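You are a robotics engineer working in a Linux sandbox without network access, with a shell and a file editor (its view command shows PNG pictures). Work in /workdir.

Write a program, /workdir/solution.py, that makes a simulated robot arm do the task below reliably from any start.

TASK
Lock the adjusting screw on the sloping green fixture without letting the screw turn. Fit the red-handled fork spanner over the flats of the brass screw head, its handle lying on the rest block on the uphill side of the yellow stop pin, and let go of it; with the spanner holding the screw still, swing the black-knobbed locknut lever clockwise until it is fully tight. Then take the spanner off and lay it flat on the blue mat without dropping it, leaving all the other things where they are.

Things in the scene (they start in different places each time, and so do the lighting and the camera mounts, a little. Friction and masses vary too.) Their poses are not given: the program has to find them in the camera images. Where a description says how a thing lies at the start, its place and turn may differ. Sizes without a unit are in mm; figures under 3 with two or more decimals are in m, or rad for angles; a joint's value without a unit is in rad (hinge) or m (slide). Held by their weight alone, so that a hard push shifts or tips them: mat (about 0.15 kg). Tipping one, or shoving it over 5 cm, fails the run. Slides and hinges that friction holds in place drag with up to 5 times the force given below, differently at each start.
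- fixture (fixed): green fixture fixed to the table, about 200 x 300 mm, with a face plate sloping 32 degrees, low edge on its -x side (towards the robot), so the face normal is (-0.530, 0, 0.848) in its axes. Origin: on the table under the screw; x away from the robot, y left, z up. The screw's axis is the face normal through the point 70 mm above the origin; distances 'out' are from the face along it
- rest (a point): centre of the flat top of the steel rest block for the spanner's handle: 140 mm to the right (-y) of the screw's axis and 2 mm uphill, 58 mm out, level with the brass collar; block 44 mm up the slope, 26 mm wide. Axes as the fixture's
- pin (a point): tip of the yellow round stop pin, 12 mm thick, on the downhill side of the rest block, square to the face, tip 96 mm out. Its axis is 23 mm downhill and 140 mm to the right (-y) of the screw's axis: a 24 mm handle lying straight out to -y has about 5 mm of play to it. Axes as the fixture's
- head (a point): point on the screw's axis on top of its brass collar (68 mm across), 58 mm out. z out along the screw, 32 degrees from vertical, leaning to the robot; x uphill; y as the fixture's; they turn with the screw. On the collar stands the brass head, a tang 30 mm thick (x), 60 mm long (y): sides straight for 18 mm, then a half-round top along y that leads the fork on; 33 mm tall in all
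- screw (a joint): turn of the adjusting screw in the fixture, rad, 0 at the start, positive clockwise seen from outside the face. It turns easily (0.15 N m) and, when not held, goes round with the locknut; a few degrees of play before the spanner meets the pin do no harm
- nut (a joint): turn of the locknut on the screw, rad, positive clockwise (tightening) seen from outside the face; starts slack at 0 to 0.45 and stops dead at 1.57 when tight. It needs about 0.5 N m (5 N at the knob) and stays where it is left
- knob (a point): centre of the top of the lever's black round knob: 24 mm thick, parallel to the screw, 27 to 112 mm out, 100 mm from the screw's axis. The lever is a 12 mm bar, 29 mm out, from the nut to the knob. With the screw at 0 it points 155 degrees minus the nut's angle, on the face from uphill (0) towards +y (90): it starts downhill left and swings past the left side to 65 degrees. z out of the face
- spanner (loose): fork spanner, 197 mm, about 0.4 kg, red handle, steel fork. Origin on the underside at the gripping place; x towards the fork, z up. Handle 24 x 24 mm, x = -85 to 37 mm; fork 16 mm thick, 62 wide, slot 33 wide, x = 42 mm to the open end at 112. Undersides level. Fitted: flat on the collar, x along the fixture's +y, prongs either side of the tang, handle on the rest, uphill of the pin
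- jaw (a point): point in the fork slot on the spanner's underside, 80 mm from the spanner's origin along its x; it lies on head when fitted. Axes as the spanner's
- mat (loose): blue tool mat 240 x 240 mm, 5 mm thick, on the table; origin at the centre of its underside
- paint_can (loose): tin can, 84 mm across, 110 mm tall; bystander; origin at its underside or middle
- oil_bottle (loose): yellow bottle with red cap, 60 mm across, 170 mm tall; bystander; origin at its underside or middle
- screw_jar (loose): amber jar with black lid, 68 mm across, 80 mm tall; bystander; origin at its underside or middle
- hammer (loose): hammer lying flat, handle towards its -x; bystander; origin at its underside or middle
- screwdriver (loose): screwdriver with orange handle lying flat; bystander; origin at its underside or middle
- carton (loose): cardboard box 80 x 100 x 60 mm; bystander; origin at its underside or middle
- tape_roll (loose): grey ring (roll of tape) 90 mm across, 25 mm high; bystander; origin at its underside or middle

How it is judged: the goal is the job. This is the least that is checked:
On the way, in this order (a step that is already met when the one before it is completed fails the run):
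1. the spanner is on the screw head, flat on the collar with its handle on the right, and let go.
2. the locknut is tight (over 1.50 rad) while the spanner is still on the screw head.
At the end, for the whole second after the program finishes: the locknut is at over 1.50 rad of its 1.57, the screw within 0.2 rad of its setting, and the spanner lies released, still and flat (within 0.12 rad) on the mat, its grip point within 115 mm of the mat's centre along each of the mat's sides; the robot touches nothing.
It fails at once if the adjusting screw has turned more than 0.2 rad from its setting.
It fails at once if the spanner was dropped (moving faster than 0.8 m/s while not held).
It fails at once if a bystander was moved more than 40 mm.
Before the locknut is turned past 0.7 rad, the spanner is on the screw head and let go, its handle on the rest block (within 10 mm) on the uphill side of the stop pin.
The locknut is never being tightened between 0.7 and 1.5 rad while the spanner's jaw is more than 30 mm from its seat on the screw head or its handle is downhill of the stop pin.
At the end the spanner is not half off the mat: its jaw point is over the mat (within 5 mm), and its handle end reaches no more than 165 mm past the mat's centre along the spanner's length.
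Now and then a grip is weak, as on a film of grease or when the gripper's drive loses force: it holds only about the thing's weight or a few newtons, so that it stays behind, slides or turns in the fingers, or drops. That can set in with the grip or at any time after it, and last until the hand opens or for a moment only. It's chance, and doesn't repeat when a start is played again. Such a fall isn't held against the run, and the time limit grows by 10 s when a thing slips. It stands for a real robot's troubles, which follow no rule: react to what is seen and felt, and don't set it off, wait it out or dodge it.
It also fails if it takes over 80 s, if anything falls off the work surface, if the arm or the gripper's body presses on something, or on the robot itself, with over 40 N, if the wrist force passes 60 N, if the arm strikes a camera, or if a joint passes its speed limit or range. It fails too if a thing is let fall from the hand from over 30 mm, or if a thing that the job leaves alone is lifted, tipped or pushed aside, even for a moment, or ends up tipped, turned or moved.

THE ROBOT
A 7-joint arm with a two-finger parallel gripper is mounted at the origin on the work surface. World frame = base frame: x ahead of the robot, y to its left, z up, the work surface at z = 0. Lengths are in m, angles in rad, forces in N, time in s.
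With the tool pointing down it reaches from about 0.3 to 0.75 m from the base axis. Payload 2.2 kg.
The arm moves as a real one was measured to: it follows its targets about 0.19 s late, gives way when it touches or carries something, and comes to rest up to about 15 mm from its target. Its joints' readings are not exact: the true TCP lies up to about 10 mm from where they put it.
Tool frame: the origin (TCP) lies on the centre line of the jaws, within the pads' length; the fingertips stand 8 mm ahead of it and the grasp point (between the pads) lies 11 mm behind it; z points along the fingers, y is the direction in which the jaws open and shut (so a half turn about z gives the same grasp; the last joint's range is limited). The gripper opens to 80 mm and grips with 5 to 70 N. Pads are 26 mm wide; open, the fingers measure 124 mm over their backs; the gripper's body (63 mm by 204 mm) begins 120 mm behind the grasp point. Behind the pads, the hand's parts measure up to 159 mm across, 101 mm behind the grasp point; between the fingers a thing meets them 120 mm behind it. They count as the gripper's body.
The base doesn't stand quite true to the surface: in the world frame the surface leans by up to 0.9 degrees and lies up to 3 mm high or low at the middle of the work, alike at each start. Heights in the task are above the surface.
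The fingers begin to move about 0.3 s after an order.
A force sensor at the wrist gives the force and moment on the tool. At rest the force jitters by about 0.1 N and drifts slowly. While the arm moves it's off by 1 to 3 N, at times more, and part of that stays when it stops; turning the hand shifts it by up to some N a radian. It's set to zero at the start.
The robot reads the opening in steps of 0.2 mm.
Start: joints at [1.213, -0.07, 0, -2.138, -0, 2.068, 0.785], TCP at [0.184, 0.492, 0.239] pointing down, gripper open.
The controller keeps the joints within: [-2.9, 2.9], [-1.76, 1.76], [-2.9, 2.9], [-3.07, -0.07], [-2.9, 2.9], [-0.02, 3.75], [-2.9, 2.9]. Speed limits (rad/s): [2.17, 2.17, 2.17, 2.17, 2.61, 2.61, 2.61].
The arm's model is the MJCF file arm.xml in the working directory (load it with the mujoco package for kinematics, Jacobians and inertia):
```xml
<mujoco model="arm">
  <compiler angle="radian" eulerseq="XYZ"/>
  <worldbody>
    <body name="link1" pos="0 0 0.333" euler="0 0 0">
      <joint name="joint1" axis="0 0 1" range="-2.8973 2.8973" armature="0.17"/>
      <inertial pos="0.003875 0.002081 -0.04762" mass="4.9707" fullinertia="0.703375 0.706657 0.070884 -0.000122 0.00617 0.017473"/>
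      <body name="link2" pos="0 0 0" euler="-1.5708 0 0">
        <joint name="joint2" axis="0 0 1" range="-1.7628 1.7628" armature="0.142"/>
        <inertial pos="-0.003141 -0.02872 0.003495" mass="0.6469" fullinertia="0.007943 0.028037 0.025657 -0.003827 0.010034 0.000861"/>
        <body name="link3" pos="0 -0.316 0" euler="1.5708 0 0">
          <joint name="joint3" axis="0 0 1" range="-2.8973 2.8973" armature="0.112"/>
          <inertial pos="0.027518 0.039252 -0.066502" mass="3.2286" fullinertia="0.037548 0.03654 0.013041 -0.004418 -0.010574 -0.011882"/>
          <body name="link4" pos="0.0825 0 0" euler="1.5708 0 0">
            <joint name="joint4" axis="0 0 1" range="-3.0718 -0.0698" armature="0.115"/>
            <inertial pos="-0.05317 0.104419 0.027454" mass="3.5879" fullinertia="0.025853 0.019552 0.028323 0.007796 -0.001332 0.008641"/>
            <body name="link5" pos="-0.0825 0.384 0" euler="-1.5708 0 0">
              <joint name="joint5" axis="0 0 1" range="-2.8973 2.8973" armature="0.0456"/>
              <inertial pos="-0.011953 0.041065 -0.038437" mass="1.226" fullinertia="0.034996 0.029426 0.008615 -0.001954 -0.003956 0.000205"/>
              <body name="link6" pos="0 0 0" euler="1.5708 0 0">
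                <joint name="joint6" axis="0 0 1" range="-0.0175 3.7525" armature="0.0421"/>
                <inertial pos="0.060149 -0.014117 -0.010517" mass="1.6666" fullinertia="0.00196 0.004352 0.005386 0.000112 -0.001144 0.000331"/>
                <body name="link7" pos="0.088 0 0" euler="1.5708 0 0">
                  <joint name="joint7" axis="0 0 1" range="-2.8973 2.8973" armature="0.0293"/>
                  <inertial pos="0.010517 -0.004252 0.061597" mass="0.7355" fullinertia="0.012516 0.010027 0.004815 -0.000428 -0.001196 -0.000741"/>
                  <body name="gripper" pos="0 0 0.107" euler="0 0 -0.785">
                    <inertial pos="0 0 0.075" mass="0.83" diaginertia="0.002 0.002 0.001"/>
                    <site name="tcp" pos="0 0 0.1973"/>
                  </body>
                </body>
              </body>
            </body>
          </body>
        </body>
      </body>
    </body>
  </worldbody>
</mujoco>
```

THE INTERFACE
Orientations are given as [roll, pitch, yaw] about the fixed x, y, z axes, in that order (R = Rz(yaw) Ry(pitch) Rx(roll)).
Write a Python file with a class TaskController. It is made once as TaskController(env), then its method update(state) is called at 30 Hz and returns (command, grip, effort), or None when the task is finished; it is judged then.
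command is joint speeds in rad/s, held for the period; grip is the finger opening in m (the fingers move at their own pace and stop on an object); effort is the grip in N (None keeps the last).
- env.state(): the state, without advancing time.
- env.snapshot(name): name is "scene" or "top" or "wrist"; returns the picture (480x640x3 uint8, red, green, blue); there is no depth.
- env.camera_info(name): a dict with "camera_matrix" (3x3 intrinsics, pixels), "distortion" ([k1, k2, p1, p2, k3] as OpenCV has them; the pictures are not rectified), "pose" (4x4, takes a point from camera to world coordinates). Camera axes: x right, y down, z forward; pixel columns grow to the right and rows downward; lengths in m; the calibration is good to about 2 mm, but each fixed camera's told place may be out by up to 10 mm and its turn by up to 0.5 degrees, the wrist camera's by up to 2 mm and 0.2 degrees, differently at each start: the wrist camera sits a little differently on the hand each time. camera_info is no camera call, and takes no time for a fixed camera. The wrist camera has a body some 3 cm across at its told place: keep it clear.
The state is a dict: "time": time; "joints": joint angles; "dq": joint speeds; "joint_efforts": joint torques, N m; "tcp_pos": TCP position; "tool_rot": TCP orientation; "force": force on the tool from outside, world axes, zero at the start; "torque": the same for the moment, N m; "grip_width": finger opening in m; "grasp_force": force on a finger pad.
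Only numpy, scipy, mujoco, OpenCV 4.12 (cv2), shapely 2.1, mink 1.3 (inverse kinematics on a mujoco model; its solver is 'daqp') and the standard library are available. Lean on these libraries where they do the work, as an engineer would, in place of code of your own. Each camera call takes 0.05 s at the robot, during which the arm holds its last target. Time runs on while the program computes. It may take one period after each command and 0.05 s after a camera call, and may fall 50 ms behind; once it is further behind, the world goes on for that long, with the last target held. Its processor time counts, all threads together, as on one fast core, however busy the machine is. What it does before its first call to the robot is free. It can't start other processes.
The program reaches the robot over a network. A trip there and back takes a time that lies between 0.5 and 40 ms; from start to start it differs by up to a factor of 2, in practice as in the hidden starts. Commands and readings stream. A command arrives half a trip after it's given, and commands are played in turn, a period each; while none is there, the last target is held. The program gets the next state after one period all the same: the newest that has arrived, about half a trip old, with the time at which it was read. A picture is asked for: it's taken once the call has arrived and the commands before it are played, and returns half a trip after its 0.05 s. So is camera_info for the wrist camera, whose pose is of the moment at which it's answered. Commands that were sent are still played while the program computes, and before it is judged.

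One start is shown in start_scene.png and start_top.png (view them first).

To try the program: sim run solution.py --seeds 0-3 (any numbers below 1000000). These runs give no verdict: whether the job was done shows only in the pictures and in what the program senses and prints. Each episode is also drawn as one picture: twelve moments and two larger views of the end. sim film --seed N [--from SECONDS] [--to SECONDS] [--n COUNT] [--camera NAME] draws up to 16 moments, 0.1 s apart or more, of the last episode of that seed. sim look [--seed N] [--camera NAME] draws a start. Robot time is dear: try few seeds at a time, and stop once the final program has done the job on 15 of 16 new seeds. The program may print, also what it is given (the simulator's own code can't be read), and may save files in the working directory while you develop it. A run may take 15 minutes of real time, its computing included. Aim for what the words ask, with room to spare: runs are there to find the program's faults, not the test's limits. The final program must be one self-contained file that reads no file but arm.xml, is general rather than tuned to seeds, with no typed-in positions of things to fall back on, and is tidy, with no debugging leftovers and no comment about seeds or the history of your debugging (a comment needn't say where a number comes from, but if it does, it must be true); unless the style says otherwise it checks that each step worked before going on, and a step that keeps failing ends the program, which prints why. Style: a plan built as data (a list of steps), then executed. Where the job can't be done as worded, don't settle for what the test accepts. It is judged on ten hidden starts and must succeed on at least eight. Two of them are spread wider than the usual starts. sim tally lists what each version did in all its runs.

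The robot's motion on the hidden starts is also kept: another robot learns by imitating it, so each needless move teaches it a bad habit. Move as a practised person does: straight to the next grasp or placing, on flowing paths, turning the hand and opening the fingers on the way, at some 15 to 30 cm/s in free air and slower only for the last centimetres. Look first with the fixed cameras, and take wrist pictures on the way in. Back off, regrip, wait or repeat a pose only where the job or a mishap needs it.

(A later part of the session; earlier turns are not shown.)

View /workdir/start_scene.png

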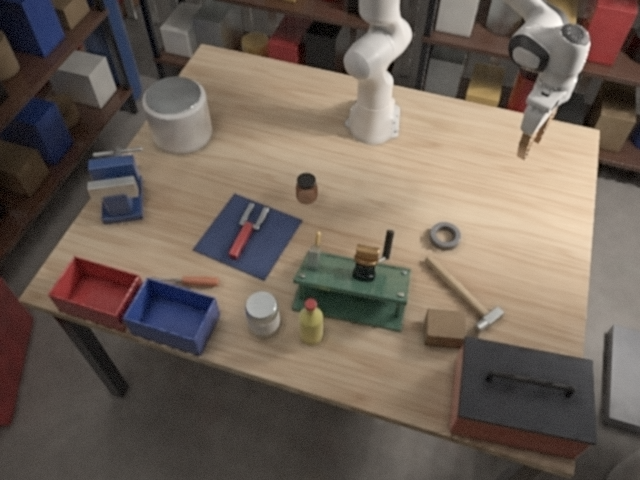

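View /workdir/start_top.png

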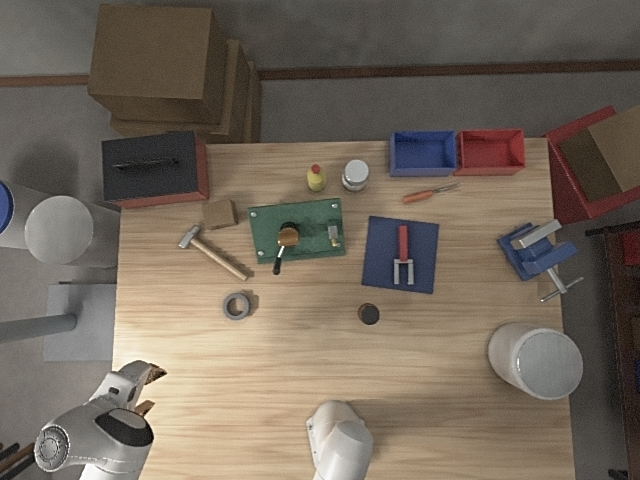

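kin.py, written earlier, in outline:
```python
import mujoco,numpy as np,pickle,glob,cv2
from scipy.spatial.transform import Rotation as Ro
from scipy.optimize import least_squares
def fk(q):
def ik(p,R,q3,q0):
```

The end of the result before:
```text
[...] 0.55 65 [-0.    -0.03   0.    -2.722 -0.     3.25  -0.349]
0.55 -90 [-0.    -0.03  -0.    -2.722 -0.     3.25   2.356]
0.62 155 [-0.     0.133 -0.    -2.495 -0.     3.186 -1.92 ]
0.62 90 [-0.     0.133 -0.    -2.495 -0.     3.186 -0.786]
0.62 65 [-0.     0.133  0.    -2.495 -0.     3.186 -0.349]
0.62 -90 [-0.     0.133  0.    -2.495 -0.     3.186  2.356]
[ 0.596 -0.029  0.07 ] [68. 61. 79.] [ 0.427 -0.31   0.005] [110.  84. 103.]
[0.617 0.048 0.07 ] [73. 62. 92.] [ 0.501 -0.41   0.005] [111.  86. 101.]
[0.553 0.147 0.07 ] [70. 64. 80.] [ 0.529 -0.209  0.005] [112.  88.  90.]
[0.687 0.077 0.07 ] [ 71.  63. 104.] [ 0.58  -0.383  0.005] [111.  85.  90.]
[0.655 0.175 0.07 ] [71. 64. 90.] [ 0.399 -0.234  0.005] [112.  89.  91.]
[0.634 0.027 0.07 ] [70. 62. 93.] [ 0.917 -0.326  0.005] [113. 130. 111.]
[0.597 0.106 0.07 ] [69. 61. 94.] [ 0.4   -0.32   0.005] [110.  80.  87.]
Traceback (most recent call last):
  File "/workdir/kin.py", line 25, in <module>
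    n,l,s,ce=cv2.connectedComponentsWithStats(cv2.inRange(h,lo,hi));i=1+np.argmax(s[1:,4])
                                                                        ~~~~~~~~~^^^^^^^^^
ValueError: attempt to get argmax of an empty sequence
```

```bash
cd /workdir; cat > col.py <<'E'
import pickle,glob,cv2,numpy as np
fs=sorted(glob.glob('d/cap_*'))
rows=[]
for f in [fs[0],fs[1],fs[7]]:
    im=cv2.GaussianBlur(pickle.load(open(f,'rb'))['top'][0],(0,0),.8).astype(np.float32)+4
    L=np.log(im); r,g,b=L[...,0],L[...,1],L[...,2]
    o=np.zeros(im.shape,np.uint8)
    o[(g-r>.1)&(g-b>0.0)]=(0,255,0)
    o[(b-r>.15)&(b-g>.1)]=(255,0,0)
    o[(r-g>.35)&(g-b<.4*(r-g))]=(0,0,255)
    o[(g-b>.3)&(r-g>0)&(r-g<.9*(g-b))]=(0,255,255)
    o[im.max(2)<55]=(128,128,128)
    rows.append(np.hstack([im[100:400,100:600,::-1].clip(0,255).astype(np.uint8),o[100:400,100:600]]))
cv2.imwrite('pics/a.png',cv2.resize(np.vstack(rows),None,fx=1.5,fy=1.5))
from kin import *
D=pickle.load(open(f,'rb'));np.set_printoptions(precision=5)
print(np.linalg.inv(fk(D['st']['joints']))@D['wrist'][1]['pose'], fk(D['st']['joints']), D['st']['tcp_pos'])
E
python col.py
```

View /workdir/pics/a.png

```text
[[ 0.00069 -0.96181 -0.27372  0.08144]
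 [ 1.       0.0006   0.00041  0.00901]
 [-0.00023 -0.27372  0.96181 -0.1766 ]
 [ 0.       0.       0.       1.     ]] [[ 0.35084  0.93644 -0.00002  0.18424]
 [ 0.93644 -0.35084  0.00005  0.49176]
 [ 0.00004 -0.00003 -1.       0.2391 ]
 [ 0.       0.       0.       1.     ]] [0.18424 0.49175 0.2391 ]
```

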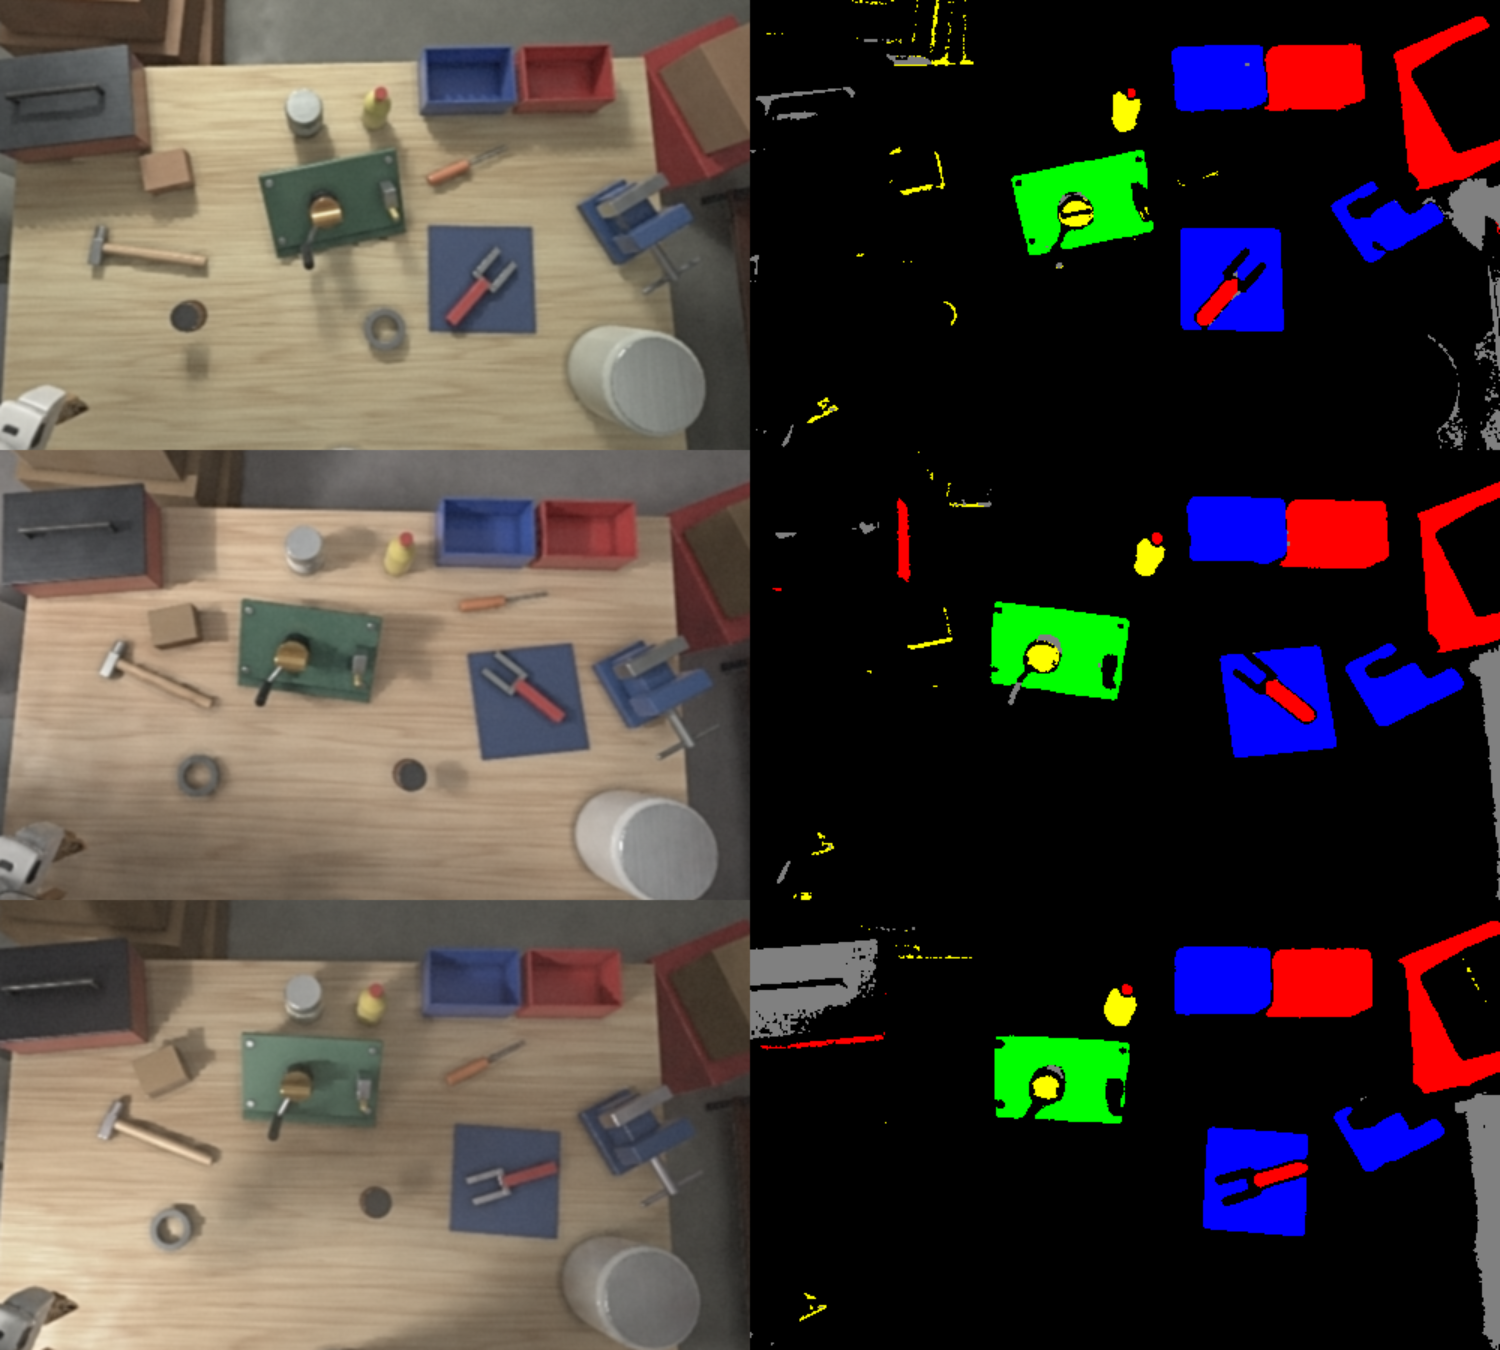

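```bash
cd /workdir; cat > explore.py <<'E'
import numpy as np, cv2, mujoco, mink, pickle
from collections import deque
from scipy.spatial.transform import Rotation as Ro
DT=1/30
def rz(a): return Ro.from_euler('z',a).as_matrix()
DOWN=np.diag([1.,-1,-1]); SL=Ro.from_euler('y',-32,degrees=True).as_matrix()
def hit(c,uv,z):
    n=cv2.undistortPoints(np.float64(uv).reshape(-1,1,2),c['camera_matrix'],c['distortion'])[:,0]
    r=np.c_[n,np.ones(len(n))]@c['pose'][:3,:3].T
    return c['pose'][:3,3]+r*((z-c['pose'][2,3])/r[:,2:])
def coarse(im,c):
    L=np.log(cv2.GaussianBlur(im,(0,0),.8).astype(np.float32)+4); r,g,b=L[...,0],L[...,1],L[...,2]
    def comps(m):
        n,l,s,ce=cv2.connectedComponentsWithStats(m.astype(np.uint8))
        return [np.argwhere(l==i)[:,::-1] for i in 1+np.argsort(-s[1:,4]) if s[i,4]>30]
    G=comps((g-r>.1)&(g>b))[0]; hull=np.zeros(r.shape,np.uint8); cv2.fillConvexPoly(hull,cv2.convexHull(G.astype(np.int32)),1)
    a=cv2.minAreaRect(np.float32(hit(c,G,.07)[:,:2]))[2]; yaw=np.radians((a+45)%90-45)
    B=np.argwhere((g-b>.3)&(r>g)&(r-g<.9*(g-b))&(hull>0))[:,::-1]
    p=hit(c,np.median(B,0),.07+.075*.848)[0]; R=rz(yaw)@SL; p=p-.075*R[:,2]
    for C in comps((r-g>.35)&(g-b<.4*(r-g))):
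        P=hit(c,C,.025)[:,:2]; (ce,sz,_)=cv2.minAreaRect(np.float32(P))
        if .1<max(sz)<.14 and .015<min(sz)<.04 and np.hypot(*ce)<.8: break
    ax=np.linalg.svd(P-P.mean(0))[2][0]
    Bl=hit(c,np.argwhere((b-r>.15)&(b-g>.1))[:,::-1],.005)[:,:2]; Bl=Bl[np.linalg.norm(Bl-ce,axis=1)<.2]
    if (Bl.mean(0)-ce)@ax<0: ax=-ax
    return p,yaw,np.r_[ce+.024*ax,.005],np.arctan2(ax[1],ax[0])
class TaskController:
    def __init__(s,env):
        s.env=env; s.m=mujoco.MjModel.from_xml_path('arm.xml'); s.cfg=mink.Configuration(s.m)
        s.task=mink.FrameTask('tcp','site',1.,.3); s.post=mink.PostureTask(s.m,np.array([0,0,.02,0,0,0,0])); s.post.set_target(np.zeros(7))
        s.g=s.run(); s.grip=.08; s.eff=40; s.log=[]; s.pics=[]
    def update(s,st):
        s.st=st
        try: v=next(s.g)
        except StopIteration:
            pickle.dump((s.log,s.pics),open('d/ex.pkl','wb')); return None
        s.log.append((st,s.cfg.q.copy(),s.grip)); return v,s.grip,s.eff
    def pic(s,n):
        im=s.env.snapshot('wrist'); st=s.env.state(); s.pics.append((n,im,s.env.camera_info('wrist'),st,s.st['time']))
    def step(s,x):
        R=Ro.from_rotvec([x[3],x[4],0]).as_matrix()@rz(x[5])@DOWN
        s.task.set_target(mink.SE3.from_rotation_and_translation(mink.SO3.from_matrix(R),x[:3]))
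        v=mink.solve_ik(s.cfg,[s.task,s.post],DT,'daqp',1e-8); s.cfg.integrate_inplace(v,DT); return v
    def go(s,x,T,w=.8):
        x=np.array(x); n=int(T/DT)
        for i in range(1,n+1):
            u=i/n; yield s.step(s.x+(x-s.x)*u**3*(10-15*u+6*u*u))
        s.x=x
        for i in range(int(w/DT)): yield s.step(x)
    def run(s):
        e=s.env; s.cfg.update(s.st['joints']); s.x=np.r_[s.st['tcp_pos'],0,0,s.st['tool_rot'][2]]
        im,c=e.snapshot('top'),e.camera_info('top'); s.pics.append(('top',im,c,s.st,0)); s.pics.append(('scene',e.snapshot('scene'),e.camera_info('scene'),s.st,0))
        f,fy,sp,sy=coarse(im,c); print(f,fy,sp,sy)
        R=rz(fy)@SL; t=(-np.radians(32)*R[:,1])[:2]
        F=lambda x,y,z,a: np.r_[f+R@[x,y,z],t,fy+a]
        yield from s.go([f[0]-.05,f[1],.27,0,0,fy+1.57],2.5); s.pic('above')
        yield from s.go(F(0,-.06,.2,1.57),1.5); s.pic('far')
        yield from s.go(F(0,-.08,.13,1.57),1); s.pic('near')
        yield from s.go([f[0],f[1]-.08,.25,0,0,fy],2); s.pic('above2')
        s.grip=.06
        yield from s.go([*sp[:2],.18,0,0,sy],2); s.pic('sp_far')
        yield from s.go([*sp[:2],.07,0,0,sy],1); s.pic('sp_near')
        yield from s.go([*sp[:2],.018,0,0,sy],1); s.pic('sp_at')
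        s.grip=0
        yield from s.go(s.x,.5); s.pic('sp_grip')
        yield from s.go([*sp[:2],.2,0,0,sy],1.2); s.pic('sp_lift')
        yield from s.go(F(0,-.08,.17,1.57),2); s.pic('held_far')
        yield from s.go(F(0,-.08,.135,1.57),1); s.pic('held_near')
        yield from s.go(F(0,-.08,.17,1.57),.6,0)
        yield from s.go([*sp[:2],.2,0,0,sy],2,0)
        yield from s.go([*sp[:2],.014,0,0,sy],1.8)
        s.grip=.06
        yield from s.go(s.x,.1)
E
sim run explore.py --seeds 1; cat > v.py <<'E'
import pickle,cv2,numpy as np
from kin import *
log,pics=pickle.load(open('d/ex.pkl','rb'))
ims=[cv2.putText(p[1][...,::-1].copy(),p[0],(5,20),0,.7,(0,0,0),2) for p in pics[2:]];ims+=[ims[0]*0]*(-len(ims)%3)
cv2.imwrite('pics/a.png',np.vstack([np.hstack(ims[i:i+3]) for i in range(0,len(ims),3)]))
for p in pics: print(p[0],p[4],p[3]['time'])
np.set_printoptions(precision=1)
for st,q,g in log[::8]:
    T=fk(q);A=fk(st['joints'])
    print('%.2f'%st['time'],T[:3,3]*1e3,(A-T)[:3,3]*1e3,Ro.from_matrix(A[:3,:3]@T[:3,:3].T).as_rotvec()*1e3,((st['joints']-q)*1e3).round().astype(int),st['force'],'%.1f %.1f'%(st['grip_width']*1e3,st['grasp_force']))
E
python v.py
```

View /workdir/pics/a.png

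```text
seed 1: ran (33.21 s)
  peaks (forces smoothed over 0.04 s; joint_speed as a share of its limit): {'wrist_N': 18.69, 'joint_speed': 0.76}
  printed:
    [0.59698542 0.04916218 0.06999639] 0.1872183770645642 [ 0.3902641  -0.28580978  0.005     ] -0.7531201995088261
seed 1 drawn, picture: /workdir/pics/film_9_1.png
1 run
top 0 0.0
scene 0 0.0
above 3.4417 3.5167
far 5.8417 5.925
near 7.75 7.825
above2 10.65 10.7333
sp_far 13.5583 13.6333
sp_near 15.4583 15.5417
sp_at 17.3667 17.4417
sp_grip 18.7667 18.85
sp_lift 20.875 20.95
held_far 23.775 23.8583
held_near 25.6833 25.7583
0.00 [184.2 491.7 239.1] [-0.  0. -0.] [ 0.   0.1 -0. ] [ 1  0 -1  0  0  0  0] [0. 0. 0.] 80.4 0.0
0.41 [189.4 485.4 239.5] [-5.1  6.3 -0.4] [ 0.   0.1 -7.9] [14 12 -1 13  0 -1 21] [-0.1  0.1  0.1] 80.4 0.0
0.68 [213.3 456.1 241.6] [-23.   32.   -3.7] [ -2.6   1.1 -43.3] [ 67  66  -2  65   0  -2 109] [-0.9  0.8 -0.3] 79.9 0.0
0.94 [260.2 398.8 245.6] [-39.9  62.9  -9.6] [ -9.2   4.4 -79. ] [137 123  -4 110   0   3 212] [-0.7  1.8 -0.2] 79.9 0.0
1.21 [324.9 319.6 251.1] [-50.   83.6 -10.1] [  -5.     4.7 -108.4] [203 113  -8  90   0  16 303] [ 0.4  1.4 -1. ] 79.9 0.0
1.48 [396.9 231.7 257.2] [-53.7  86.7  -9. ] [   0.8    3.3 -122.7] [231  35 -12  12   0  22 342] [1.5 2.  0.3] 79.9 0.0
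1.74 [463.4 150.8 262.9] [-53.7  72.6  -9.7] [   5.9   -2.9 -117.6] [197 -60 -13 -88   0  34 302] [ 0.7  1.2 -1.2] 79.9 0.0
2.01 [513.1  90.4 267.1] [-47.9  49.6  -5.1] [ 10.3 -20.1 -94.3] [ 130 -121  -13 -150    0   51  212] [ 1.8  1.1 -0.4] 79.9 0.0
2.27 [540.   57.7 269.4] [-29.5  25.4  -3.4] [  6.2 -22.6 -60.3] [  68  -95  -13 -123    0   51  115] [2.8 1.8 0.7] 79.9 0.0
2.54 [546.9  49.2 270. ] [-9.6  5.  -4.3] [  2.8 -17.2 -29.6] [ 24 -39 -13 -62   0  40  40] [ 2.2  2.2 -0. ] 79.9 0.0
2.81 [547.   49.2 270. ] [-1.3 -0.2 -4.4] [  1.8 -13.4 -16.4] [ 13 -13 -13 -30   0  31  16] [2.  2.7 0.1] 79.9 0.0
3.08 [547.   49.2 270. ] [-0.9  0.2 -3.8] [  1.7 -12.9 -14.4] [ 13 -11 -13 -26   0  28  15] [1.6 2.5 0.1] 79.9 0.0
3.34 [547.   49.2 270. ] [-0.9  0.2 -3.8] [  1.7 -12.8 -14.3] [ 13 -11 -13 -26   0  28  15] [ 1.7  2.8 -0.1] 79.9 0.0
3.71 [546.2  47.6 269.4] [-0.   1.7 -3.2] [ -0.2  -2.2 -14.2] [ 16   0 -13  -8  -1  11  18] [ 1.8  2.7 -0.2] 79.9 0.0
3.98 [539.3  35.1 264.6] [ 7.2 13.   1.6] [-16.   84.1 -12.8] [  41   93  -13  134  -15 -126   49] [ 1.3  3.  -0.2] 79.9 0.0
4.24 [526.3  11.4 255.5] [26.8 21.3  4.1] [-40.2 169.8 -10.5] [  69  201  -13  289  -69 -257  110] [2.4 2.9 0.4] 79.9 0.0
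4.51 [513.  -13.2 246. ] [32.1 20.7  4.3] [-35.7 182.4  -7.9] [  63  192  -13  284 -156 -262  188] [1.  2.6 1.2] 79.9 0.0
4.78 [505.3 -27.2 240.5] [21.  12.1 -0.1] [-13.2 120.2  -4.9] [  25  111  -13  160 -181 -151  190] [-0.3  1.6  1.7] 79.9 0.0
5.04 [504.  -29.5 239.6] [ 7.   2.4 -6. ] [ 1.6 46.1 -3. ] [  9  49 -13  49 -66 -40  65] [-1.5  2.   1.7] 79.9 0.0
5.31 [504.  -29.5 239.6] [ 2.9  0.8 -5.9] [ 3.3 27.7 -1.7] [  9  30 -13  23 -33 -19  31] [-1.   2.2  1.9] 79.9 0.0
5.58 [504.  -29.5 239.6] [ 3.   0.8 -5.3] [ 3.4 26.1 -1.7] [  9  28 -13  23 -32 -18  30] [-0.9  1.8  2. ] 79.9 0.0
5.84 [504.  -29.5 239.6] [ 3.   0.7 -5.2] [ 3.5 26.1 -1.8] [  9  28 -13  23 -32 -18  30] [-0.6  1.7  2. ] 79.9 0.0
6.22 [510.6 -31.6 229.9] [-3.5  2.8  4.5] [ 3.9 25.3 -1.8] [  4 -16 -13  12 -68 -49  65] [-1.   2.1  2.1] 79.9 0.0
6.48 [529.  -37.5 202.5] [-19.5   6.   27.8] [ 8.3 12.1 -2.6] [ -12 -127  -12  -36 -152  -98  144] [-0.8  1.8  2.2] 79.9 0.0
6.75 [542.8 -41.8 182.3] [-24.9   3.1  20.8] [ 7.7  9.5 -4.7] [ -20 -129   -6  -71 -145  -65  135] [-1.   1.8  1.8] 79.9 0.0
7.02 [544.2 -42.3 180.2] [-13.   -0.6   0.4] [ 5.8 18.2 -2.1] [ -9 -38  -6 -31 -52 -26  46] [-0.6  1.5  1.4] 79.9 0.0
7.28 [544.2 -42.3 180.2] [-7.7 -1.5 -4.1] [ 5.  21.6 -1.3] [ -7 -10  -6 -13 -37 -21  30] [-0.8  1.6  1.7] 79.9 0.0
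7.55 [544.2 -42.3 180.2] [-7.1 -1.4 -3.5] [ 5.1 20.3 -1.4] [ -7 -10  -6 -11 -37 -21  30] [-1.2  1.8  1.9] 79.9 0.0
7.92 [544.3 -42.2 180.3] [-7.1 -1.4 -3.6] [ 4.3 19.4  0.2] [ -7 -10  -6 -12 -33 -20  25] [-1.3  1.8  1.9] 79.9 0.0
8.18 [546.6 -41.8 183.4] [-9.2 -1.9 -6.4] [-26.1 -12.6  60.5] [   9   -9   -6  -25   88   14 -152] [-0.9  1.8  1.9] 79.9 0.0
8.45 [553.9 -40.3 193.2] [-11.6  -0.4 -11.1] [-83.  -92.3 187.3] [  39  -19   -6  -85  253  127 -435] [-0.9  1.7  1.1] 79.9 0.0
8.72 [565.5 -37.7 208.7] [-16.6   3.5 -15.4] [ -96.4 -144.1  315.1] [  24  -62   -6 -174  203  217 -518] [-1.6  0.6  0.3] 79.9 0.0
8.98 [578.6 -34.8 225.9] [-21.    4.5 -15. ] [ -58.6 -157.2  371.9] [   1 -116   -6 -235  122  247 -492] [-2.1 -0.6  0.1] 79.9 0.0
9.25 [589.5 -32.5 240.1] [-21.    1.3 -11. ] [  -7.3 -131.   323.2] [ -14 -135   -3 -234   72  215 -392] [-2.9 -1.   0.2] 79.9 0.0
9.52 [595.6 -31.1 248.1] [-15.1   1.7  -6.7] [ 21.6 -80.6 195.8] [ -12 -101   -2 -167   45  140 -234] [-4.7 -0.8 -0.1] 79.9 0.0
9.78 [597.  -30.8 250. ] [-6.8  2.6 -3.8] [ 23.8 -31.4  63.8] [ -6 -43  -2 -74  30  59 -85] [-5.2 -1.2  0.1] 79.9 0.0
10.05 [597.  -30.8 250. ] [-2.2  2.2 -3.8] [ 22.4 -14.2  16.4] [ -5 -15  -2 -33  26  31 -34] [-5.1 -0.6  0.1] 79.9 0.0
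10.32 [597.  -30.8 250. ] [-1.6  2.1 -3.6] [ 22.3 -12.6  11.4] [ -5 -13  -2 -29  26  27 -29] [-5.3 -0.9 -0.1] 79.9 0.0
10.58 [597.  -30.8 250. ] [-1.6  2.1 -3.5] [ 22.4 -12.5  10.8] [ -5 -13  -2 -28  26  27 -29] [-5.3 -0.9 -0. ] 79.9 0.0
10.96 [594.3 -34.2 249.1] [ 1.1  5.5 -2.6] [ 22.3 -12.6  23.1] [  1  -5  -2 -17  26  22 -35] [-5.2 -0.5  0. ] 79.9 0.0
11.22 [575.6 -57.2 242.7] [19.5 26.9  3.6] [ 20.1 -12.6  91.4] [ 41  41  -3  60  24  -9 -63] [-5.8 -0.2 -0. ] 70.0 0.0
11.49 [ 537.3 -104.5  229.8] [44.5 49.   7.5] [ 21.3   7.4 175.3] [ 93 113  -5 165  22 -64 -97] [-5.3  0.1 -0.6] 60.0 0.0
11.76 [ 487.2 -166.3  212.8] [57.8 56.5 10.4] [ 25.8  17.9 224.3] [ 129  130   -8  191   22  -86 -113] [-5.7 -0.   0.4] 60.0 0.0
12.03 [ 438.9 -225.9  196.5] [54.2 50.9 10.7] [ 29.   16.1 217.9] [ 135   95   -9  146   22  -79 -104] [-6.7  0.5  0.2] 60.0 0.0
12.29 [ 405.1 -267.6  185. ] [36.5 34.4  6.1] [ 30.3  12.3 158.1] [ 99  53 -10  84  22 -58 -82] [-8.4  1.4  0.3] 60.0 0.0
12.56 [ 391.3 -284.5  180.4] [15.6 13.7 -0.2] [30.   9.6 73.9] [ 42  34 -10  44  22 -36 -54] [-9.   2.3  0.3] 60.0 0.0
12.82 [ 390.3 -285.8  180. ] [ 4.3  1.9 -4.1] [29.4  8.8 20.1] [ 10  31 -10  30  22 -23 -34] [-9.1  3.   0.1] 60.0 0.0
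13.09 [ 390.3 -285.8  180. ] [ 3.9  1.7 -4.1] [28.9  8.2 12.1] [  9  30 -10  29  22 -22 -27] [-8.6  3.5 -0.1] 60.0 0.0
13.36 [ 390.3 -285.8  180. ] [ 4.   1.7 -3.9] [28.7  7.9 11.4] [  9  30 -10  28  22 -22 -26] [-8.8  3.1  0.3] 60.0 0.0
13.72 [ 390.3 -285.8  179.1] [ 3.9  1.7 -3. ] [28.7  8.  11.4] [  9  28 -10  29  22 -25 -26] [-8.9  3.3  0.1] 60.0 0.0
13.99 [ 390.2 -285.8  151.2] [ 3.9  1.6 23.4] [27.2  6.  11.1] [  9 -14 -10  56  22 -92 -26] [-8.3  3.   0.6] 60.0 0.0
14.26 [ 390.2 -285.8   98.8] [ 1.3  2.9 53. ] [18.5 -3.5  9.9] [   9  -95  -10   50   22 -153  -26] [-9.5  2.8  1.7] 60.0 0.0
14.53 [ 390.3 -285.8   70.9] [-1.7  3.9 29. ] [16.9 -0.6  7.7] [  9 -66 -10  12  22 -88 -26] [-9.5  3.8 -0.6] 60.0 0.0
14.79 [ 390.3 -285.8   70. ] [-2.5  3.7 -0.6] [20.4  7.3  6.8] [  9   1 -10   5  22 -22 -26] [-8.6  3.  -0.6] 60.0 0.0
15.06 [ 390.3 -285.8   70. ] [-2.1  3.4 -2.2] [19.7  6.6  6.8] [  9   5 -10   5  22 -16 -26] [-8.9  3.3  0. ] 60.0 0.0
15.32 [ 390.3 -285.8   70. ] [-2.1  3.4 -2.2] [19.6  6.5  6.8] [  9   5 -10   5  22 -16 -26] [-9.   3.2  0.2] 60.0 0.0
15.70 [ 390.3 -285.8   68.2] [-2.1  3.4 -0.4] [19.6  6.5  6.8] [  9   1 -10   5  22 -21 -26] [-9.1  3.   0. ] 60.0 0.0
15.97 [ 390.3 -285.8   50.4] [-1.5  2.9 17.2] [18.   4.5  6.7] [  9 -39 -10  10  22 -64 -26] [-9.4  3.3  0.6] 60.0 0.0
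16.23 [ 390.3 -285.8   26.5] [-0.9  2.1 27. ] [14.4  1.4  6.4] [  9 -66 -10   6  22 -82 -26] [-9.1  3.7  0.3] 60.0 0.0
16.50 [ 390.3 -285.8   18. ] [-2.2  2.4 10.3] [15.1  5.1  5.8] [  9 -27 -10   2  22 -43 -26] [-9.1  3.2 -0.3] 60.0 0.0
16.77 [ 390.3 -285.8   18. ] [-2.6  2.6  1.9] [15.3  6.4  5.9] [  9  -7 -10   2  22 -23 -26] [-10.5   4.2   5.8] 60.0 2.8
17.03 [ 390.3 -285.8   18. ] [-2.6  2.6  1.9] [15.3  6.3  5.8] [  9  -7 -10   2  22 -23 -26] [-10.2   4.1   6. ] 60.0 2.8
17.30 [ 390.3 -285.8   18. ] [-2.6  2.6  2. ] [15.3  6.3  5.9] [  9  -7 -10   2  22 -23 -26] [-10.7   4.5   5.8] 60.0 2.8
17.67 [ 390.3 -285.8   18. ] [-2.6  2.6  1.9] [15.3  6.3  5.9] [  9  -7 -10   2  22 -23 -26] [-10.5   4.3   5.9] 60.0 2.8
17.93 [ 390.3 -285.8   18. ] [-2.8  1.6  2.1] [14.5  5.3  3.8] [  7  -7 -10   2  22 -22 -26] [-11.4   2.1   4.4] 50.0 2.1
18.20 [ 390.3 -285.8   18. ] [-2.9  0.8  2.2] [13.6  4.2  2.7] [  5  -7 -10   2  22 -20 -26] [-10.3   1.4   0.9] 23.7 10.1
18.47 [ 390.3 -285.8   18. ] [-2.7  0.9  2.2] [13.5  4.1  3.1] [  6  -7  -9   2  21 -20 -26] [-9.7  2.6  2.1] 22.1 40.6
18.73 [ 390.3 -285.8   18. ] [-2.7  0.9  2.2] [13.5  4.1  3.1] [  5  -7  -9   2  21 -20 -26] [-9.6  2.5  1.9] 22.1 40.6
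19.11 [ 390.2 -285.8   31.9] [ -2.7   0.9 -11.7] [13.5  4.1  3.1] [  6  29  -9   3  21  15 -26] [-9.9  2.5  1.9] 22.1 40.6
19.38 [ 390.2 -285.7   90.2] [ -2.1   1.2 -66.7] [13.8  3.9  4.1] [  5 157  -8 -12  21 158 -26] [-9.1  3.  -5.1] 22.1 39.7
19.64 [ 390.2 -285.8  161.8] [  1.7   0.7 -90.2] [22.9 10.2  7. ] [  5 188  -7 -40  21 206 -26] [-9.9  2.4 -4.1] 22.1 39.7
19.91 [ 390.3 -285.8  197.9] [  4.9   0.1 -47.5] [19.8 -0.9  9.9] [  6  89  -7 -32  21 109 -26] [-8.6  3.4 -2.5] 22.1 39.7
20.18 [ 390.3 -285.8  200. ] [  2.4   2.6 -11.9] [16.  -8.9 11.3] [  5  19  -7 -12  21  28 -26] [-9.3  3.5 -2.1] 22.1 39.7
20.44 [ 390.3 -285.8  200. ] [  1.2   3.6 -10.8] [18.  -6.3 11.5] [  5  15  -7 -12  21  21 -26] [-8.8  3.4 -4. ] 22.1 39.7
20.71 [ 390.3 -285.8  200. ] [  1.2   3.6 -10.8] [18.2 -6.2 11.4] [  5  15  -7 -12  21  21 -26] [-8.7  3.1 -4.1] 22.1 39.7
21.07 [ 390.6 -285.2  200. ] [  0.8   3.  -10.8] [17.9 -4.6  4.7] [  4  16  -7 -11  20  20 -19] [-9.   3.1 -3.9] 22.1 39.7
21.34 [ 398.  -272.   200.8] [ -6.3  -9.8 -11.6] [  14.6   27.4 -131.4] [-16  39  -6  17  -7  -7 114] [-9.4  2.9 -3.9] 22.1 39.7
21.61 [ 418.3 -235.6  203. ] [-20.6 -37.3 -13.7] [  17.5  113.4 -360.8] [-60  93  -1  88 -82 -82 354] [-10.    1.   -3.5] 22.1 39.7
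21.88 [ 448.7 -181.1  206.2] [-26.1 -56.6 -16. ] [  70.2  174.1 -533.5] [-101  124    1  133 -131 -142  537] [-7.6 -1.2 -3.8] 22.1 39.7
22.14 [ 481.2 -122.4  209.7] [-24.8 -57.8 -16.1] [ 156.4  197.3 -584.3] [-129  103    3  127 -145 -178  615] [-4.7 -0.5 -4.9] 22.1 39.7
22.41 [507.2 -75.5 212.5] [-19.4 -43.7 -15.4] [ 206.4  180.1 -507.1] [-122   56    4   83 -140 -167  582] [-2.9 -1.2 -4.2] 22.1 39.7
22.68 [520.8 -50.8 213.9] [-11.2 -21.2 -15. ] [ 132.3  119.4 -258.5] [ -74   31    4   38 -105 -103  340] [-0.7  0.6 -2.4] 22.0 39.7
22.94 [523.4 -46.2 214.2] [ -4.8  -3.2 -13.6] [ 33.7  57.6 -54.9] [-23  27   4  15 -49 -39  99] [-0.8  2.4 -1.7] 22.0 39.7
23.21 [523.4 -46.2 214.2] [ -3.2  -0.5 -12.8] [ 4.3 41.5 -3.7] [-13  27   4  11 -35 -24  34] [-0.4  2.  -2. ] 22.0 39.7
23.48 [523.4 -46.2 214.2] [ -3.1  -0.6 -12.7] [ 1.1 40.2  1.1] [-13  27   4  11 -34 -23  27] [-0.7  1.8 -1.9] 22.0 39.7
23.74 [523.4 -46.2 214.2] [ -3.   -0.6 -12.7] [ 0.8 40.2  1.5] [-13  27   4  11 -34 -23  27] [-0.6  1.8 -1.9] 22.0 39.7
24.12 [525.6 -45.8 210.5] [-5.3 -1.  -9. ] [ 0.8 40.1  1.5] [-18  12   4   7 -49 -34  39] [-0.4  1.8 -2.1] 22.0 39.7
24.38 [533.6 -44.3 197.5] [-12.6  -2.2   3.2] [ 3.3 34.2  1.1] [-32 -41   4 -14 -90 -63  71] [-1.1  2.  -1.9] 22.0 39.7
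24.65 [540.5 -43.  186.2] [-16.9  -0.9   2.3] [ 4.3 30.7  1.8] [-29 -53   4 -34 -89 -52  73] [-0.8  2.5 -2.1] 22.0 39.7
24.92 [541.6 -42.8 184.5] [-15.3   0.3 -10.3] [ 1.8 36.3  2.8] [-15 -16   4 -29 -47 -24  37] [-0.8  2.3 -2.4] 22.0 39.7
25.18 [541.6 -42.8 184.5] [-12.3   0.  -12.6] [ 1.3 37.1  2.9] [-14  -1   4 -20 -38 -19  29] [-0.5  2.  -1.7] 22.0 39.7
25.45 [541.6 -42.8 184.5] [-11.8  -0.  -12.1] [ 1.4 36.1  2.8] [-14  -1   4 -19 -37 -19  29] [-0.6  2.  -1.8] 22.0 39.7
25.82 [541.4 -42.8 184.8] [-11.6   0.  -12.5] [ 1.4 36.2  2.8] [-13   1   4 -18 -35 -18  27] [-0.8  2.  -1.8] 22.0 39.7
26.08 [530.6 -44.9 202.4] [ -0.6   2.1 -29.9] [ 1.5 35.8  2.8] [ 12  77   4  12  60  28 -51] [-0.7  1.9 -1.8] 22.0 39.7
26.35 [523.4 -46.2 214.2] [  9.    2.  -29.7] [-5.9 22.2  7.1] [ 22 102   2  28  74  53 -68] [-0.5  1.6 -2.3] 22.0 39.7
26.62 [520.8 -50.8 213.9] [  9.    5.  -12.4] [-23.7  -5.7  47.4] [ 23  56   1  19  57  38 -92] [-0.7  2.  -1.5] 22.0 39.7
26.88 [507.2 -75.5 212.5] [ 16.3  25.3 -12.8] [-103.7  -61.5  216.7] [  81   59    1   -4  111  107 -287] [-0.8  2.5 -2. ] 22.0 39.7
27.15 [ 481.2 -122.4  209.7] [ 23.3  46.5 -15.9] [-163.9 -117.8  428.4] [ 131   39    1  -54  141  178 -490] [-1.   0.6 -2.8] 22.0 39.7
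27.42 [ 448.7 -181.1  206.2] [ 27.3  58.  -13. ] [-144.7 -147.2  581. ] [ 135  -15   -1 -102  144  187 -608] [-2.3 -0.7 -3.1] 22.0 39.7
27.68 [ 418.3 -235.6  203. ] [21.8 56.1 -5.9] [ -83.7 -140.7  644.1] [ 102  -75   -2 -130  127  148 -652] [-5.1 -1.7 -3.1] 22.0 39.7
27.95 [ 398.  -272.   200.8] [12.  41.1 -5. ] [-15.9 -97.4 503.3] [  58  -77   -2 -115   92  100 -510] [-7.7 -1.1 -4.3] 22.0 39.7
28.22 [ 390.6 -285.2  200. ] [ 2.4 20.2 -8.5] [ 13.2 -42.6 183.2] [  21  -36   -2  -69   48   56 -194] [-8.8  2.3 -3.6] 22.1 39.7
28.48 [ 390.3 -285.8  199.3] [ -1.2   8.8 -10.2] [ 16.5 -13.8  35.1] [  5  -6  -2 -35  27  30 -48] [-8.9  2.8 -3.5] 22.1 39.7
28.75 [ 390.3 -285.8  185.8] [-0.8  8.3  2.5] [ 18.2 -10.4  14.7] [  5 -18  -2 -12  26  -8 -27] [-9.1  3.1 -3.6] 22.1 39.7
29.02 [ 390.2 -285.8  150.2] [-2.3  9.3 28.5] [27.4  2.3 12. ] [  5 -51  -2  28  26 -98 -25] [-8.7  3.3 -2.9] 22.1 39.7
29.28 [ 390.2 -285.8  100.6] [-1.4  7.8 43.8] [26.9  4.4 10.1] [   5  -85   -2   37   26 -141  -25] [-9.3  3.2 -3.2] 22.1 39.7
29.55 [ 390.2 -285.8   53. ] [-3.1  7.8 40.6] [25.7  7.3  7.8] [   5  -97   -2   14   26 -132  -25] [-8.7  3.5 -3.8] 22.1 39.7
29.82 [ 390.3 -285.8   22.8] [-4.4  7.6 24.1] [24.9 10.8  6. ] [  5 -67  -2  -2  26 -89 -25] [-9.1  3.4 -4.2] 22.1 39.7
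30.08 [ 390.3 -285.8   14.1] [-4.5  7.   5.7] [23.7 11.9  5.1] [  5 -21  -2  -3  26 -42 -25] [-10.2   3.9   3.2] 22.0 41.3
30.35 [ 390.3 -285.8   14. ] [-4.1  6.7  5.9] [22.6 10.6  5.1] [  5 -21  -2  -3  26 -41 -25] [-11.3   5.4   5.1] 22.0 42.0
30.62 [ 390.3 -285.8   14. ] [-4.   6.7  5.9] [22.6 10.5  5.1] [  5 -21  -2  -2  26 -41 -25] [-11.4   5.4   5.1] 22.0 42.0
30.88 [ 390.3 -285.8   14. ] [-4.1  6.7  5.9] [22.6 10.5  5.1] [  5 -21  -2  -2  26 -41 -25] [-11.3   5.5   5.3] 22.0 42.0
31.15 [ 390.3 -285.8   14. ] [-4.1  6.7  5.9] [22.6 10.5  5.1] [  5 -21  -2  -3  26 -41 -25] [-11.5   5.7   5. ] 22.0 42.0
31.42 [ 390.3 -285.8   14. ] [-2.6  5.9  6.1] [19.5  6.3  5.6] [  5 -21  -2  -2  26 -35 -25] [-8.4  4.9  3.7] 29.1 1.5
31.68 [ 390.3 -285.8   14. ] [0.2 5.1 6.4] [14.2 -1.2  7.5] [  5 -19   0  -3  26 -25 -25] [-7.9  5.2  3. ] 55.1 1.6
```

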